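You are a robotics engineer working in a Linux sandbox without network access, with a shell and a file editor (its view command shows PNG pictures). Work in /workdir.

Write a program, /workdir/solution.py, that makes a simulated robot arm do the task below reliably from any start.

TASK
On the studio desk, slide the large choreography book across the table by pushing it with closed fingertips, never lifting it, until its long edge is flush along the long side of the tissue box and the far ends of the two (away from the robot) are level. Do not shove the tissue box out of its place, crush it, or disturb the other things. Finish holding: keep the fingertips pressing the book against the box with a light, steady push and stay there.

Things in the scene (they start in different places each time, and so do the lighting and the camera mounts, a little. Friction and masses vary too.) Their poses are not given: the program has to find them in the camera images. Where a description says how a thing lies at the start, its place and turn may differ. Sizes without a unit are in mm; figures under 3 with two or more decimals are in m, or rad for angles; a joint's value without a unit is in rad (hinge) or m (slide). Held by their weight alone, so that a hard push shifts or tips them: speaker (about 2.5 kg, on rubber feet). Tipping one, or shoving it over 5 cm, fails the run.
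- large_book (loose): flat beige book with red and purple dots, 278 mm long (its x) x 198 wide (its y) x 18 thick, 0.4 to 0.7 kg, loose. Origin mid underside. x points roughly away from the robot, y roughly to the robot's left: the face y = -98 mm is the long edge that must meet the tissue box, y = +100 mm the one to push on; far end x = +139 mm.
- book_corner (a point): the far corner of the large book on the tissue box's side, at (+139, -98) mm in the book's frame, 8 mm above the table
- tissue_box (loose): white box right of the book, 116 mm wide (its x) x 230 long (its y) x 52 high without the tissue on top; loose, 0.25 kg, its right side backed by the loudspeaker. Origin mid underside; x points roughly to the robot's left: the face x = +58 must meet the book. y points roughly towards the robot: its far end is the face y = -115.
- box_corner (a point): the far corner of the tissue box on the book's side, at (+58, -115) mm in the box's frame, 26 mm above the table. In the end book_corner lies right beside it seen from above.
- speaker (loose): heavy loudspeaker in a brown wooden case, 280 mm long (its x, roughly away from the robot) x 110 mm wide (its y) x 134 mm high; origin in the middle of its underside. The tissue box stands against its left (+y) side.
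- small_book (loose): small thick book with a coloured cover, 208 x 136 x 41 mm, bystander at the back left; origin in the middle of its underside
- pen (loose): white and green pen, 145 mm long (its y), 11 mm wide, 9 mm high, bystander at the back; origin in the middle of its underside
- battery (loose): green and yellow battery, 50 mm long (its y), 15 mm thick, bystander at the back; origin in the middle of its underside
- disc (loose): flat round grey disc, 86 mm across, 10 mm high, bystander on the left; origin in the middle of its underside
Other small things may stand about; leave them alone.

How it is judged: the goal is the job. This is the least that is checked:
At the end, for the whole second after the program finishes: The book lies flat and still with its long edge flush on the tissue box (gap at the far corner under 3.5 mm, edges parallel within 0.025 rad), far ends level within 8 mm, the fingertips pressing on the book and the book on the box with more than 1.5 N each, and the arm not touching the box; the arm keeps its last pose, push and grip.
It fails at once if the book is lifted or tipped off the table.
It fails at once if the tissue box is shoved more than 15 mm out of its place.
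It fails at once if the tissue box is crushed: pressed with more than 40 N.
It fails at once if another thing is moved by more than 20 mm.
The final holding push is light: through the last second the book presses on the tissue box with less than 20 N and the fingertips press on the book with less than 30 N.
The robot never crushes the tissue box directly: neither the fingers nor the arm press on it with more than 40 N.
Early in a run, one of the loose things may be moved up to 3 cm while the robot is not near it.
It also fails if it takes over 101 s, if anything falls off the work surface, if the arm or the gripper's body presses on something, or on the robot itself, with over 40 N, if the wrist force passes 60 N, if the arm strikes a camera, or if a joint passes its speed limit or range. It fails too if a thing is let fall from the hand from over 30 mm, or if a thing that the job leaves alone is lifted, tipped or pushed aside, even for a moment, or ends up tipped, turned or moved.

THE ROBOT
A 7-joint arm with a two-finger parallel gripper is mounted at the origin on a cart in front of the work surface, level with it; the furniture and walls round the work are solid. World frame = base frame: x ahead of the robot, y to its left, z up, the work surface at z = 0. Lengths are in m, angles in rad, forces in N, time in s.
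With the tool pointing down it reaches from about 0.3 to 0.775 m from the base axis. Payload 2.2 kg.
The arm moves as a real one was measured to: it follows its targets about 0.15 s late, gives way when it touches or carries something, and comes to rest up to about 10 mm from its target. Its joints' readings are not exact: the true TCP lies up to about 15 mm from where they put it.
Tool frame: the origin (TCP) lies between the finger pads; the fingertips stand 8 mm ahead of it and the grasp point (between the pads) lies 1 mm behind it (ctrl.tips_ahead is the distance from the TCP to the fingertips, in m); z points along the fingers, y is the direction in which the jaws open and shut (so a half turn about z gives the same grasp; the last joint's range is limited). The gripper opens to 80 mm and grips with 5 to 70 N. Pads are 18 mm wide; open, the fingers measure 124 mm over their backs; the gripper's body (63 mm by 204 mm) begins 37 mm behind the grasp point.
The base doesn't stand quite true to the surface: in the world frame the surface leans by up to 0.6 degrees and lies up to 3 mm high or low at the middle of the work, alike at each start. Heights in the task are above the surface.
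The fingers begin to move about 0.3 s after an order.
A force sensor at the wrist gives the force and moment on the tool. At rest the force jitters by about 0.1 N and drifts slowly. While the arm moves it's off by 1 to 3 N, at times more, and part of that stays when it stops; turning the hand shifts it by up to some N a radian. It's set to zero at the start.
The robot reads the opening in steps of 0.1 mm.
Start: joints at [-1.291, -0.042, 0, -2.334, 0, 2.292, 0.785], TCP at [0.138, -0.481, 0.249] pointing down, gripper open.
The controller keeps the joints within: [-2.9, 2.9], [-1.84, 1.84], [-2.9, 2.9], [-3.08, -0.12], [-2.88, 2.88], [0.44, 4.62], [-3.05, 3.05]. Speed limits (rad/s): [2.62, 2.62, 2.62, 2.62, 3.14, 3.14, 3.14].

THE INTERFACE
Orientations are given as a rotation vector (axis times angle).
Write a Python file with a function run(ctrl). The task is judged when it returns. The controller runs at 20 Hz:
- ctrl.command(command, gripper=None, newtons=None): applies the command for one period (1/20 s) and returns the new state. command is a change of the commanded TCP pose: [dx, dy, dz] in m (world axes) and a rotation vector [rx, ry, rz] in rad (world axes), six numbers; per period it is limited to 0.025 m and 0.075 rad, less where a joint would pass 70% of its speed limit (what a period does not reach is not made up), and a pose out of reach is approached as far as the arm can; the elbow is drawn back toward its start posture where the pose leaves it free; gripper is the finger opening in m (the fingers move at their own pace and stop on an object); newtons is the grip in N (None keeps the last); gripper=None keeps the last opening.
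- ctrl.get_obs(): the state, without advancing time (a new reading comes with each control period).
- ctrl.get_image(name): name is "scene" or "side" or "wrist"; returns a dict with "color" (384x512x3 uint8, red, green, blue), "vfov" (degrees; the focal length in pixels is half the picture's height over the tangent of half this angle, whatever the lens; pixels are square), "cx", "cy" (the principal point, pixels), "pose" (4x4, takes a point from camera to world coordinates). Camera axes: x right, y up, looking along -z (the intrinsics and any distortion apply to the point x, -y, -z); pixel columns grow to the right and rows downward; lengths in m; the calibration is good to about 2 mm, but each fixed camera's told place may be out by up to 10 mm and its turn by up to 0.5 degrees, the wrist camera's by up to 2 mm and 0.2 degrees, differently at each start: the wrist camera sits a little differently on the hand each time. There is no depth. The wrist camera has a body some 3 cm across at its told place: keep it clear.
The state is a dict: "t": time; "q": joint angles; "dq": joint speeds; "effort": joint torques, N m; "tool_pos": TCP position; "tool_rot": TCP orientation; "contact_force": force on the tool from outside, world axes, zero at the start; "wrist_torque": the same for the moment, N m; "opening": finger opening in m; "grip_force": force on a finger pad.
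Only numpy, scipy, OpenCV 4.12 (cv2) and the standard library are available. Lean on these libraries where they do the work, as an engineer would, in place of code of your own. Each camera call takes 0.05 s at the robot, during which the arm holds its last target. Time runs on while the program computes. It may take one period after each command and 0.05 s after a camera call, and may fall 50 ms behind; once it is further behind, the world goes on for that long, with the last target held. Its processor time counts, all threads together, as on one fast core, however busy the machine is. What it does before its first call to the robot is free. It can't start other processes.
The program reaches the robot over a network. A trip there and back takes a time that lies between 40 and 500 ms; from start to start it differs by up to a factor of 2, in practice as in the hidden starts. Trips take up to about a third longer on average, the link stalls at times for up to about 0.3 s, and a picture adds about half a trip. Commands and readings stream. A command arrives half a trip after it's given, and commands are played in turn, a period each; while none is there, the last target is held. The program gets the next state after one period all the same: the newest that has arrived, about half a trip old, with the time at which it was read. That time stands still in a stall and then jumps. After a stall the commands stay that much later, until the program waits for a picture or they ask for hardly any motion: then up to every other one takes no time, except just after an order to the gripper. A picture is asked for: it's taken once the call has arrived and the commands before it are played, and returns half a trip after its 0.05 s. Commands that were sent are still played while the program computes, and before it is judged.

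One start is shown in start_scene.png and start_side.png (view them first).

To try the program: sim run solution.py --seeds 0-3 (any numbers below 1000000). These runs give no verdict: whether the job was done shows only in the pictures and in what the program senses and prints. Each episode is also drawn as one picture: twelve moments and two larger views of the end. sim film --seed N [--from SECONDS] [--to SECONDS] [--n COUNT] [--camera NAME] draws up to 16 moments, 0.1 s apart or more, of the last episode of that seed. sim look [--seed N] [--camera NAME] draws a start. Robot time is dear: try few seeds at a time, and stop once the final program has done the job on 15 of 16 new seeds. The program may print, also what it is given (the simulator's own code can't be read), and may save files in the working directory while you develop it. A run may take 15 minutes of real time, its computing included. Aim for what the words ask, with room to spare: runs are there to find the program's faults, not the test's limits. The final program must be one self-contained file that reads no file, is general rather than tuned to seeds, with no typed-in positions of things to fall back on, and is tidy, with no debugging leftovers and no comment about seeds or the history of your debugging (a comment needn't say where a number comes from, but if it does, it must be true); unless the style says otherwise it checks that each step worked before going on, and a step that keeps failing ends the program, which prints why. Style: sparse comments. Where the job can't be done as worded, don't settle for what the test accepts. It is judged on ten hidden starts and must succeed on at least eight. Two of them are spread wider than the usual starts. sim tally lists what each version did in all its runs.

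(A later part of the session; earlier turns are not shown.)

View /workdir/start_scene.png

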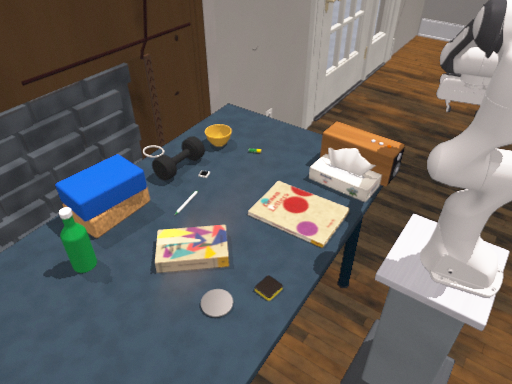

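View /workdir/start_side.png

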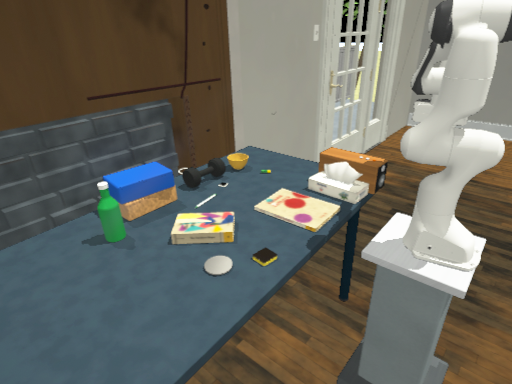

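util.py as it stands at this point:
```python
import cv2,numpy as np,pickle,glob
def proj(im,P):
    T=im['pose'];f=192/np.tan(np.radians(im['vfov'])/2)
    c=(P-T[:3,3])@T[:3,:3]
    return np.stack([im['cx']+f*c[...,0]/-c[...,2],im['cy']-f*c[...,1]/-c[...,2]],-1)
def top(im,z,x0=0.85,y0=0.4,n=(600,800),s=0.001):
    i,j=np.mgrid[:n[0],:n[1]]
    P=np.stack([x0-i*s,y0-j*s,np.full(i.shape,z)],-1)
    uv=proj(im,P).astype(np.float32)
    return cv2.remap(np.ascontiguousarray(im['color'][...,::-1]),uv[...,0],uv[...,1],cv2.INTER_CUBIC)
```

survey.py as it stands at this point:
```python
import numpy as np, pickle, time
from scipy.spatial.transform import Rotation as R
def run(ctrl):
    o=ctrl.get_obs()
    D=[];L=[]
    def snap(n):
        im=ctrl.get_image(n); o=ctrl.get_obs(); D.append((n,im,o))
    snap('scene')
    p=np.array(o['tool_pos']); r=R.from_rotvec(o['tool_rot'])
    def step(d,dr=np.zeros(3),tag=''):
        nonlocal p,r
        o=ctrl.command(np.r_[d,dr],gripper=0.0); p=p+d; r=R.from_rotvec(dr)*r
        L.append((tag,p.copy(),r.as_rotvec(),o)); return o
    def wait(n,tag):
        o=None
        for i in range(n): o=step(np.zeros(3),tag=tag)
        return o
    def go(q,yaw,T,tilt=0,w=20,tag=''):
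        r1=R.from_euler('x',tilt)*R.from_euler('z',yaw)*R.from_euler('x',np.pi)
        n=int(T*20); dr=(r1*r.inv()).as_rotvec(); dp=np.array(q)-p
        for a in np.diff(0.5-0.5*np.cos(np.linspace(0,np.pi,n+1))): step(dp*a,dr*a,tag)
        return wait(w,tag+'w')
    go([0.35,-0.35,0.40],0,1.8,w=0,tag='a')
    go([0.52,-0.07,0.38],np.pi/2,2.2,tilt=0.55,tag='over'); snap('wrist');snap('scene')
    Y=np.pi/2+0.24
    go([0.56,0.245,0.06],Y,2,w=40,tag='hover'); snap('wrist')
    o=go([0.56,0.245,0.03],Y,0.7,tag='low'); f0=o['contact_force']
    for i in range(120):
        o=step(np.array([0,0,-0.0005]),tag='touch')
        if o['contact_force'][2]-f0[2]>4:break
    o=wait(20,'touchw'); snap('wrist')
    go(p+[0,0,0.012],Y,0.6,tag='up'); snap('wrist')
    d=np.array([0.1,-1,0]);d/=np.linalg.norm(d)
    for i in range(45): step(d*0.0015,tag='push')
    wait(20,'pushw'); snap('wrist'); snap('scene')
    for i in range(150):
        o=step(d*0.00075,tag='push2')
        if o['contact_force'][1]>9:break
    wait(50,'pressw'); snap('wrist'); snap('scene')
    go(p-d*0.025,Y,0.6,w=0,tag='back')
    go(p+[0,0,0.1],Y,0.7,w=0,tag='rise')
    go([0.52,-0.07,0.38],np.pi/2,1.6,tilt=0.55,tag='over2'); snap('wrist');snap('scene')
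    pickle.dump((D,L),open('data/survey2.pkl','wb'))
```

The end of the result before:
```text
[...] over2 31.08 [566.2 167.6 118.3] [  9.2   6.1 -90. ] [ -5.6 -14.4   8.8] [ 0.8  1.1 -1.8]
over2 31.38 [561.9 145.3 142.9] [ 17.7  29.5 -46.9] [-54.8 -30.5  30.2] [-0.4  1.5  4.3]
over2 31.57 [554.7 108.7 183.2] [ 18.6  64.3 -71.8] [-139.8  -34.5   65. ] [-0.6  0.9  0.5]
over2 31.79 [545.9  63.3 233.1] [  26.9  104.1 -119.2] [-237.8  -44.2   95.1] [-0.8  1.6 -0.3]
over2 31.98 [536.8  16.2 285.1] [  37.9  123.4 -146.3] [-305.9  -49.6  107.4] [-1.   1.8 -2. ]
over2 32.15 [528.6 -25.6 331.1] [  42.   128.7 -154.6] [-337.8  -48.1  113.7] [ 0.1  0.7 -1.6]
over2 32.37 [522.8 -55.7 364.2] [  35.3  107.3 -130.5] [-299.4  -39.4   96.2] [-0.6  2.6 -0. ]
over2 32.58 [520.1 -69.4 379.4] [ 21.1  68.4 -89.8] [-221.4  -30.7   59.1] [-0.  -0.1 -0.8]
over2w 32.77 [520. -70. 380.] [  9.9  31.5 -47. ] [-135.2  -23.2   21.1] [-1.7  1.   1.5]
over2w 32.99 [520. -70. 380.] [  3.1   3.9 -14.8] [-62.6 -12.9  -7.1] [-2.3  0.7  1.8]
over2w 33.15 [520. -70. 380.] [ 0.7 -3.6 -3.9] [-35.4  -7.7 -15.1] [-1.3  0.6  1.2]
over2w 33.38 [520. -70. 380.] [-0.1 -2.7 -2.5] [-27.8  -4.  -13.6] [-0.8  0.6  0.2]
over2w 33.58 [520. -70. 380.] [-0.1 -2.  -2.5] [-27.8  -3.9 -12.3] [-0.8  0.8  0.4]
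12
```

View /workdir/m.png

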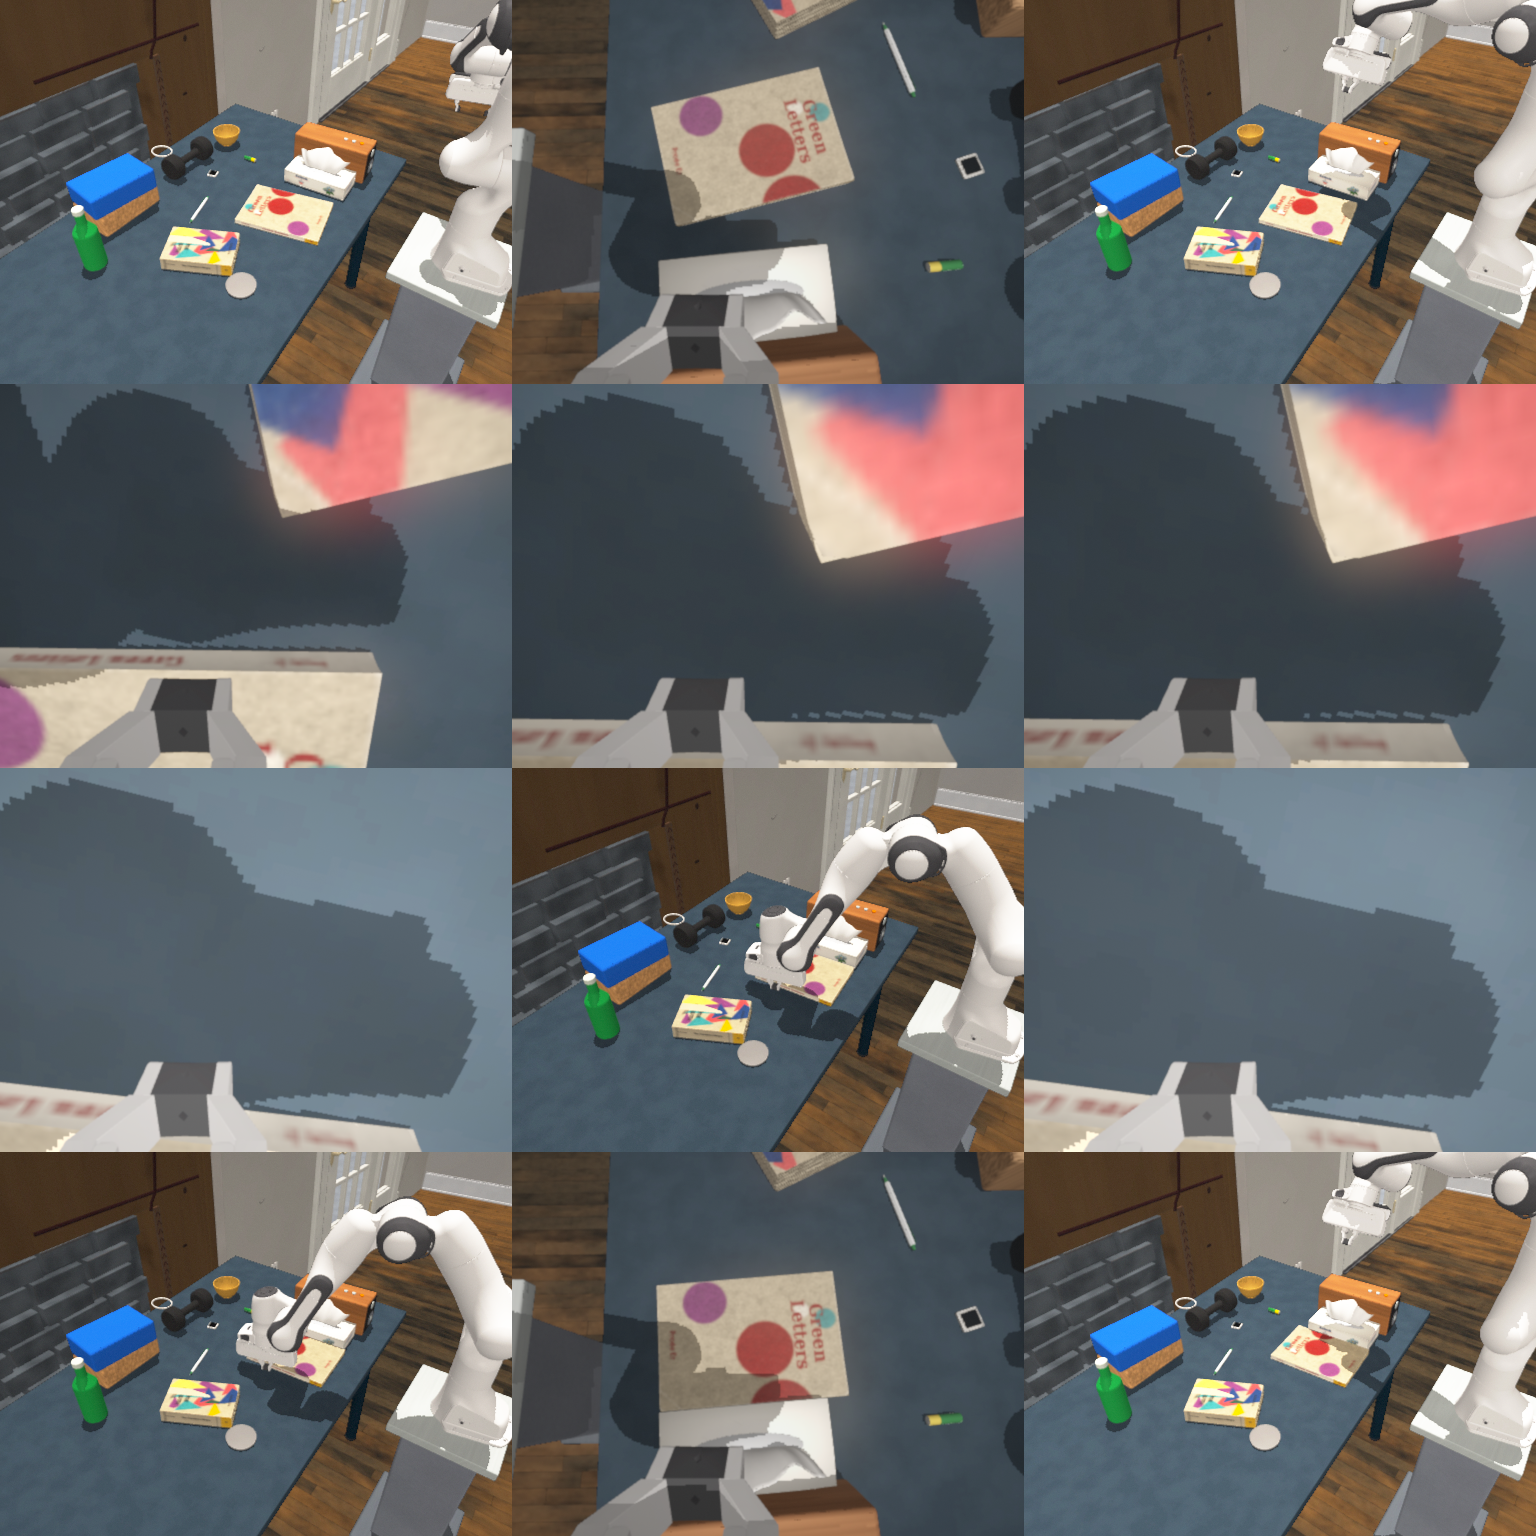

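```bash
cd /workdir; cat > part1.py <<'E'
"""Push the large book flush and level against the tissue box, then hold it there.

The wrist camera measures book and box together from above. One planned stroke of the
fingertips follows each look, until only the final press is left.
Planar poses are (x, y, yaw), with x along the thing's length, away from the robot.
"""
from collections import namedtuple

import cv2
import numpy as np
from scipy.ndimage import gaussian_filter1d
from scipy.optimize import least_squares
from scipy.spatial.transform import Rotation

Block = namedtuple("Block", "half height channel")  # channel: the colour that shows its edges best
BOOK = Block(np.array([0.139, 0.099]), 0.018, 0)
BOX = Block(np.array([0.115, 0.058]), 0.052, 2)
NORMALS = {"left": np.array([0.0, 1.0]), "far": np.array([1.0, 0.0]), "near": np.array([-1.0, 0.0])}
RED_DOT, RED_RADIUS = np.array([0.021, -0.017]), 0.042
PURPLE_DOT, PURPLE_RADIUS = np.array([-0.067, 0.063]), 0.033
FINGER_PIXELS = np.array([[128, 284], [246, 284], [252, 322], [292, 384], [36, 384], [118, 318]])


class Failure(Exception):
    pass


def turn(v, angle):
    v = np.asarray(v)
    c, s = np.cos(angle), np.sin(angle)
    return np.stack([c * v[..., 0] - s * v[..., 1], s * v[..., 0] + c * v[..., 1]], -1)


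def to_world(pose, points):
    return pose[..., :2] + turn(points, pose[..., 2])


def to_local(pose, points):
    return turn(points - pose[..., :2], -pose[..., 2])


def side_of(block, face):
    """Middle, outward normal, direction and half length of one side of a block."""
    normal = NORMALS[face]
    along = np.abs(normal[::-1])
    return normal * block.half, normal, along, along @ block.half


# ---------------------------------------------------------------- perception

class Grid:
    """A square patch of the table; rows run along x, columns along y."""

    def __init__(self, centre, half, step):
        ticks = np.arange(-half, half, step)
        self.points = np.stack(np.meshgrid(ticks, ticks, indexing="ij"), -1) + centre
        self.step = step

    def index(self, points):
        cell = np.rint((points - self.points[0, 0]) / self.step).astype(int)
        cell = np.clip(cell, 0, len(self.points) - 1)
        return cell[..., 0], cell[..., 1]


class View:
    def __init__(self, ctrl, name):
        shot = ctrl.get_image(name)
        self.colour = shot["color"].astype(np.float32)
        self.usable = np.ones(self.colour.shape[:2], np.float32)
        if name == "wrist":
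            cv2.fillPoly(self.usable, [FINGER_PIXELS], 0)
        self.focal = len(self.colour) / 2 / np.tan(np.radians(shot["vfov"]) / 2)
        self.principal = np.array([shot["cx"], shot["cy"]])
        pose = np.asarray(shot["pose"])
        self.eye, self.axes = pose[:3, 3], pose[:3, :3] * [1, -1, -1]

    def sample(self, points, z):
        """Colours at a 2-D array of points on the plane z, and which of them are in sight."""
        local = (np.dstack([points, np.full(points.shape[:2], z)]) - self.eye) @ self.axes
        pixels = self.principal + self.focal * local[..., :2] / np.maximum(local[..., 2:], 1e-3)
        pixels = np.clip(pixels, -9, 9999).astype(np.float32)
        return (cv2.remap(self.colour, pixels, None, cv2.INTER_LINEAR),
                cv2.remap(self.usable, pixels, None, cv2.INTER_LINEAR) > 0.99)


def find_edge(view, block, pose, table_z, face, window):
    """Points on the block's outline along one side, and the height at which they lie."""
    middle, normal, along, half = side_of(block, face)
    wall_shows = (to_local(pose, view.eye[:2]) - middle) @ normal > 0
    z = table_z + (0.0 if wall_shows else block.height)
    step, pad = 0.00025, 12
    offsets = np.arange(-int(window / step) - pad, int(window / step) + pad + 1) * step
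    stations = middle + np.arange(-half + 0.004, half - 0.003, 0.003)[:, None] * along
    points = to_world(pose, stations[:, None] + offsets[:, None] * normal)
    colour, seen = view.sample(points, z)
    level = colour[..., block.channel] + 8.0
    # Ratios tell an outline from a shadow's edge; plain differences place it without bias.
    drop = -gaussian_filter1d(np.log(level) if window > 0.003 else level, 3, axis=1, order=1)
    peak = drop[:, pad:-pad].argmax(1) + pad
    rows = np.arange(len(peak))
    inner, outer = peak - pad, peak + pad
    good = seen[rows, inner] & seen[rows, outer] & (level[rows, inner] > 1.25 * level[rows, outer])
    good &= (peak > pad) & (peak < len(offsets) - pad - 1)
    return points[rows, peak][good], z


def fit_block(view, block, guess, table_z, fit_height=False):
    """Refine a pose on the outline. Returns it, the table height, and metres matched per side."""
    state = start = np.r_[guess, table_z]
    leash = np.array([1, 1, 0.1, 1 if fit_height else 1e4]) * 0.03

    def misses(state, edges, z_used):
        result = {}
        for face, (points, z) in edges.items():
            middle, normal, _, _ = side_of(block, face)
            scale = 1 - (state[3] - z_used) / (view.eye[2] - z)
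            moved = view.eye[:2] + (points - view.eye[:2]) * scale
            result[face] = (to_local(state, moved) - middle) @ normal
        return result

    for window in (0.016, 0.008, 0.004, 0.002):
        z_used = state[3]
        edges = {face: find_edge(view, block, state, z_used, face, window) for face in NORMALS}
        state = least_squares(
            lambda s: np.concatenate([*misses(s, edges, z_used).values(), (s - start) * leash]),
            state, loss="soft_l1", f_scale=window / 10, x_scale=0.01, max_nfev=15).x
    matched = {face: 0.003 * np.sum(np.abs(miss) < 0.0012)
               for face, miss in misses(state, edges, z_used).items()}
    return state[:3], state[3], matched


def round_blobs(mask, grid, radius):
    count, _, stats, centres = cv2.connectedComponentsWithStats(mask.astype(np.uint8))
    area = stats[:, cv2.CC_STAT_AREA] * grid.step ** 2 / (np.pi * radius ** 2)
    width = stats[:, 2:4].max(1) * grid.step / (2 * radius)
    return [grid.points[0, 0] + centres[i, ::-1] * grid.step
            for i in range(1, count) if 0.6 < area[i] < 1.4 and width[i] < 1.35]


def spot_book(view, grid):
    """Rough pose of the book from the two big dots on its cover, or None."""
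    colour, _ = view.sample(grid.points, BOOK.height)
    hue, saturation, _ = cv2.split(cv2.cvtColor(colour, cv2.COLOR_RGB2HSV))
    reds = round_blobs(((hue < 12) | (hue > 343)) & (saturation > 0.45), grid, RED_RADIUS)
    purples = round_blobs((hue > 275) & (hue < 340) & (saturation > 0.25), grid, PURPLE_RADIUS)
    cover = Grid(np.zeros(2), 0.09, 0.005).points * [1.4, 1.0]
    best, best_share = None, 0.4
    for red in reds:
        for purple in purples:
            link = complex(*(red - purple)) / complex(*(RED_DOT - PURPLE_DOT))
            if abs(abs(link) - 1) > 0.15:
                continue
            yaw = np.angle(link)
            pose = np.r_[(red + purple - turn(RED_DOT + PURPLE_DOT, yaw)) / 2, yaw]
            cells = grid.index(to_world(pose, cover))
            beige = np.mean((hue[cells] > 20) & (hue[cells] < 70) & (saturation[cells] < 0.45))
            if beige > best_share:
                best, best_share = pose, beige
    return best


def white_mask(view, grid, book):
    """Where the plane of the box's top looks white, judged against the book's beige."""
    cover, _ = view.sample(to_world(book, Grid(np.zeros(2), 0.09, 0.005).points), BOOK.height)
    beige = np.median(cover[..., 2] / (cover[..., 0] + 1))
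    bright = np.percentile(cover[..., 0], 75)
    colour, seen = view.sample(grid.points, BOX.height)
    blueness = colour[..., 2] / (colour[..., 0] + 1)
    white = (blueness > min(1.12 * beige, 0.92)) & (blueness < 1.2) & (colour[..., 0] > 0.55 * bright)
    return white & seen, seen


def spot_box(view, book):
    """Rough place of the box: the biggest white patch right of the book, or None."""
    grid = Grid(book[:2] + [0.0, -0.27], 0.25, 0.004)
    white, _ = white_mask(view, grid, book)
    white &= (grid.points[..., 0] > 0.25) & (to_local(book, grid.points)[..., 1] < -BOOK.half[1])
    white = cv2.morphologyEx(white.astype(np.uint8), cv2.MORPH_OPEN, np.ones((5, 5), np.uint8))
    count, _, stats, centres = cv2.connectedComponentsWithStats(white)
    if count < 2 or stats[1:, cv2.CC_STAT_AREA].max() * grid.step ** 2 < 0.008:
        return None
    biggest = 1 + stats[1:, cv2.CC_STAT_AREA].argmax()
    return np.r_[grid.points[0, 0] + centres[biggest, ::-1] * grid.step, 0.0]


def match_box(view, book, guess):
    """Pose near the guess at which a rim of white is best surrounded by non-white."""
    grid = Grid(guess[:2], 0.24, 0.004)
    white, seen = white_mask(view, grid, book)
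    evidence = np.where(seen, 2.0 * white - 1, 0).astype(np.float32)
    patch = Grid(np.zeros(2), 0.15, grid.step).points
    best, best_score = None, -np.inf
    for yaw in np.arange(-0.7, 0.71, 0.035):
        local = turn(patch, -yaw)
        outside = np.maximum(np.abs(local[..., 0]) - BOX.half[0], local[..., 1] - BOX.half[1])
        template = -np.sign(outside) * (np.abs(outside) < 0.02) * (local[..., 1] > -0.03)
        scores = cv2.matchTemplate(evidence, template.astype(np.float32), cv2.TM_CCORR)
        _, score, _, (column, row) = cv2.minMaxLoc(scores)
        if score > best_score:
            best, best_score = np.r_[grid.points[row, column] - patch[0, 0], yaw], score
    return best


class Clutter:
    """Distance from a place on the table to the nearest thing other than the book and the box."""

    def __init__(self, view, book, box, table_z):
        self.grid = grid = Grid(book[:2], 0.36, 0.003)
        colour, seen = view.sample(grid.points, table_z)
        ours = np.zeros(seen.shape, np.uint8)
        for block, pose in ((BOOK, book), (BOX, box)):
            foot = to_world(pose, (block.half + 0.008) * [[1, 1], [1, -1], [-1, -1], [-1, 1]])
            top = view.eye[:2] + (foot - view.eye[:2]) / (1 - block.height / (view.eye[2] - table_z))
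            cells = np.stack(grid.index(np.vstack([foot, top]))[::-1], -1).astype(np.int32)
            cv2.fillConvexPoly(ours, cv2.convexHull(cells), 1)
        free = seen & (ours == 0)
        tint = np.log((colour[..., 2] + 4) / (colour[..., 0] + 4))
        around = free & (np.abs(to_local(book, grid.points)) < BOOK.half + 0.08).all(-1)
        table_tint, table_green = np.median(tint[around]), np.median(colour[..., 1][around])
        bare = (np.abs(tint - table_tint) < 0.27) & (colour[..., 1] < 1.8 * table_green) & free
        bare = cv2.morphologyEx(bare.astype(np.uint8), cv2.MORPH_OPEN, np.ones((3, 3), np.uint8))
        _, labels = cv2.connectedComponents(bare)
        desk = labels == np.bincount(labels[around & (bare > 0)], minlength=1).argmax()
        on_desk = np.zeros_like(ours)
        cv2.fillConvexPoly(on_desk, cv2.convexHull(cv2.findNonZero(desk.astype(np.uint8))), 1)
        on_desk = cv2.erode(on_desk, np.ones((5, 5), np.uint8))
        things = free & (bare == 0) & (on_desk > 0)
        things &= to_local(box, grid.points)[..., 1] > BOX.half[1] - 0.03
        things = cv2.morphologyEx(things.astype(np.uint8), cv2.MORPH_OPEN, np.ones((2, 2), np.uint8))
        self.distance = cv2.distanceTransform(1 - things, cv2.DIST_L2, 3) * grid.step

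    def room(self, points):
        return self.distance[self.grid.index(points)]
E
cat > t1.py <<'E'
from part1 import *
import pickle,time
np.set_printoptions(precision=4,suppress=True)
class C:
    def __init__(s,im): s.im=im
    def get_image(s,n): return s.im
D,L=pickle.load(open('data/survey2.pkl','rb'))
v=View(C(D[0][1]),'scene'); b=spot_book(v,Grid(np.array([0.55,0]),0.55,0.004)); bx=spot_box(v,b); print(b,bx)
out=[]
for i in (1,10):
    t=time.time()
    v=View(C(D[i][1]),'wrist'); b0=spot_book(v,Grid(b[:2],0.3,0.003)); b1,z,m=fit_block(v,BOOK,b0,0,True); print(b0,b1,z,m)
    x0=match_box(v,b1,bx); print(x0,fit_block(v,BOX,x0,z,True)); x1,_,m=fit_block(v,BOX,x0,z);print(x1,m)
    c=Clutter(v,b1,x1,z); print(time.time()-t); print('rel',to_local(x1,b1[:2])-[-.024,.157],b1[2]-x1[2])
    col,_=v.sample(c.grid.points,z); col[c.distance==0]=(255,0,255); out.append(cv2.resize(col[::-1,::-1,::-1],None,fx=3,fy=3))
    if i==1:
        for j in (3,4,5): print('close',fit_block(View(C(D[j][1]),'wrist'),BOOK,b1,0.0053),D[j][2]['tool_pos'])
    else:
        for j in (8,): 
            r=fit_block(View(C(D[j][1]),'wrist'),BOOK,b1,0.0053);print('close',r,to_local(r[0],D[j][2]['tool_pos'][:2]))
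for i in (0,2,7,9,11):
    v=View(C(D[i][1]),'scene'); b=spot_book(v,Grid(np.array([0.55,0]),0.55,0.004)); print(i,b, None if b is None else fit_block(v,BOOK,b,0))
print(fit_block(View(C(D[6][1]),'wrist'),BOOK,np.array([.53,.075,.12]),0.0053),D[6][2]['tool_pos'])
cv2.imwrite('m.png',np.hstack(out))
E
python3 t1.py; for s in 5 6 7 8 9 10 11 12 13 14 15 16; do sim look --seed $s >/dev/null; done
cat > t2.py <<'E'
from part1 import *
import pickle
from util import top
np.set_printoptions(precision=3,suppress=True)
class C:
    def __init__(s,im): s.im=im
    def get_image(s,n): return s.im
D,L=pickle.load(open('data/survey2.pkl','rb'));out=[]
for s in range(1,17):
    im=dict(D[0][1]); im['color']=cv2.imread(f'pics/look_{s}.png')[...,::-1]
    v=View(C(im),'scene'); b=spot_book(v,Grid(np.array([0.55,0]),0.55,0.004)); print(s,b,None if b is None else spot_box(v,b))
    out.append(top(im,0.0,1.05,0.55,(400,480),0.002))
cv2.imwrite('m2.png',np.vstack([np.hstack(out[i:i+4]) for i in range(0,16,4)]))
E
python3 t2.py
```

View /workdir/m.png

View /workdir/m2.png

```text
[0.5228 0.1338 0.2262] [ 0.522  -0.1016  0.    ]
[0.5243 0.1052 0.2362] [0.5234 0.1025 0.2376] -8.790366004253589e-05 {'left': np.float64(0.273), 'far': np.float64(0.168), 'near': np.float64(0.189)}
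[ 0.52   -0.1156  0.105 ] (array([ 0.5177, -0.1192,  0.0818]), np.float64(0.005211710037054925), {'left': np.float64(0.225), 'far': np.float64(0.108), 'near': np.float64(0.027)})
[ 0.5188 -0.1193  0.0818] {'left': np.float64(0.225), 'far': np.float64(0.111), 'near': np.float64(0.0)}
0.12197661399841309
rel [0.0467 0.0637] 0.15581714393628637
close (array([0.5291, 0.1182, 0.2379]), np.float64(0.005300000151922093), {'left': np.float64(0.192), 'far': np.float64(0.057), 'near': np.float64(0.0)}) [0.5567 0.2418 0.0607]
close (array([0.5219, 0.117 , 0.2341]), np.float64(0.005299999954934063), {'left': np.float64(0.078), 'far': np.float64(0.0), 'near': np.float64(0.0)}) [0.5543 0.2412 0.0132]
close (array([0.5219, 0.1171, 0.2328]), np.float64(0.005299999973568144), {'left': np.float64(0.081), 'far': np.float64(0.0), 'near': np.float64(0.0)}) [0.5545 0.2413 0.0134]
[0.5229 0.0369 0.068 ] [0.5219 0.0348 0.0752] 0.0022313483931607606 {'left': np.float64(0.273), 'far': np.float64(0.186), 'near': np.float64(0.162)}
[ 0.52   -0.1196  0.07  ] (array([ 0.5189, -0.1198,  0.0787]), np.float64(0.005021670626632418), {'left': np.float64(0.225), 'far': np.float64(0.099), 'near': np.float64(0.024)})
[ 0.5194 -0.1199  0.0788] {'left': np.float64(0.225), 'far': np.float64(0.105), 'near': np.float64(0.009000000000000001)}
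0.10253047943115234
rel [ 0.0386 -0.003 ] -0.0035471097845219263
close (array([0.5214, 0.0475, 0.0693]), np.float64(0.005299999951325416), {'left': np.float64(0.084), 'far': np.float64(0.0), 'near': np.float64(0.0)}) [0.0577 0.1131]
0 [0.5228 0.1338 0.2262] (array([0.524 , 0.1309, 0.2379]), np.float64(-2.489545428833325e-08), {'left': np.float64(0.084), 'far': np.float64(0.03), 'near': np.float64(0.084)})
2 [0.5228 0.1338 0.226 ] (array([0.5229, 0.131 , 0.2437]), np.float64(-2.500079511104753e-08), {'left': np.float64(0.075), 'far': np.float64(0.129), 'near': np.float64(0.036000000000000004)})
7 None None
9 None None
11 [0.5214 0.065  0.058 ] (array([0.5212, 0.062 , 0.081 ]), np.float64(-2.4390495441071673e-08), {'left': np.float64(0.138), 'far': np.float64(0.135), 'near': np.float64(0.063)})
(array([0.5304, 0.0676, 0.0897]), np.float64(0.005300000076624287), {'left': np.float64(0.093), 'far': np.float64(0.0), 'near': np.float64(0.0)}) [0.5703 0.1848 0.0135]
1 [0.523 0.134 0.225] [ 0.521 -0.101  0.   ]
2 [ 0.57   0.167 -0.276] [ 0.523 -0.074  0.   ]
3 [ 0.437  0.197 -0.031] [ 0.441 -0.041  0.   ]
4 [ 0.551  0.074 -0.215] [ 0.503 -0.188  0.   ]
5 [ 0.526  0.16  -0.182] [ 0.497 -0.12   0.   ]
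6 [0.521 0.059 0.307] [ 0.515 -0.18   0.   ]
7 [ 0.502  0.263 -0.185] [0.442 0.032 0.   ]
8 [ 0.431  0.163 -0.052] [ 0.436 -0.064  0.   ]
9 [0.514 0.26  0.105] [0.508 0.029 0.   ]
10 [ 0.499  0.058 -0.211] [ 0.435 -0.188  0.   ]
11 [ 0.577  0.163 -0.16 ] [ 0.484 -0.063  0.   ]
12 [ 0.517  0.092 -0.05 ] [ 0.461 -0.169  0.   ]
13 [0.59  0.235 0.076] [ 0.521 -0.024  0.   ]
14 [ 0.548  0.086 -0.068] [ 0.534 -0.162  0.   ]
15 [ 0.511  0.121 -0.003] [ 0.448 -0.138  0.   ]
16 [0.574 0.134 0.031] [ 0.561 -0.138  0.   ]
[ WARN:0@0.927] global loadsave.cpp:1063 imwrite_ Unsupported depth image for selected encoder is fallbacked to CV_8U.
```

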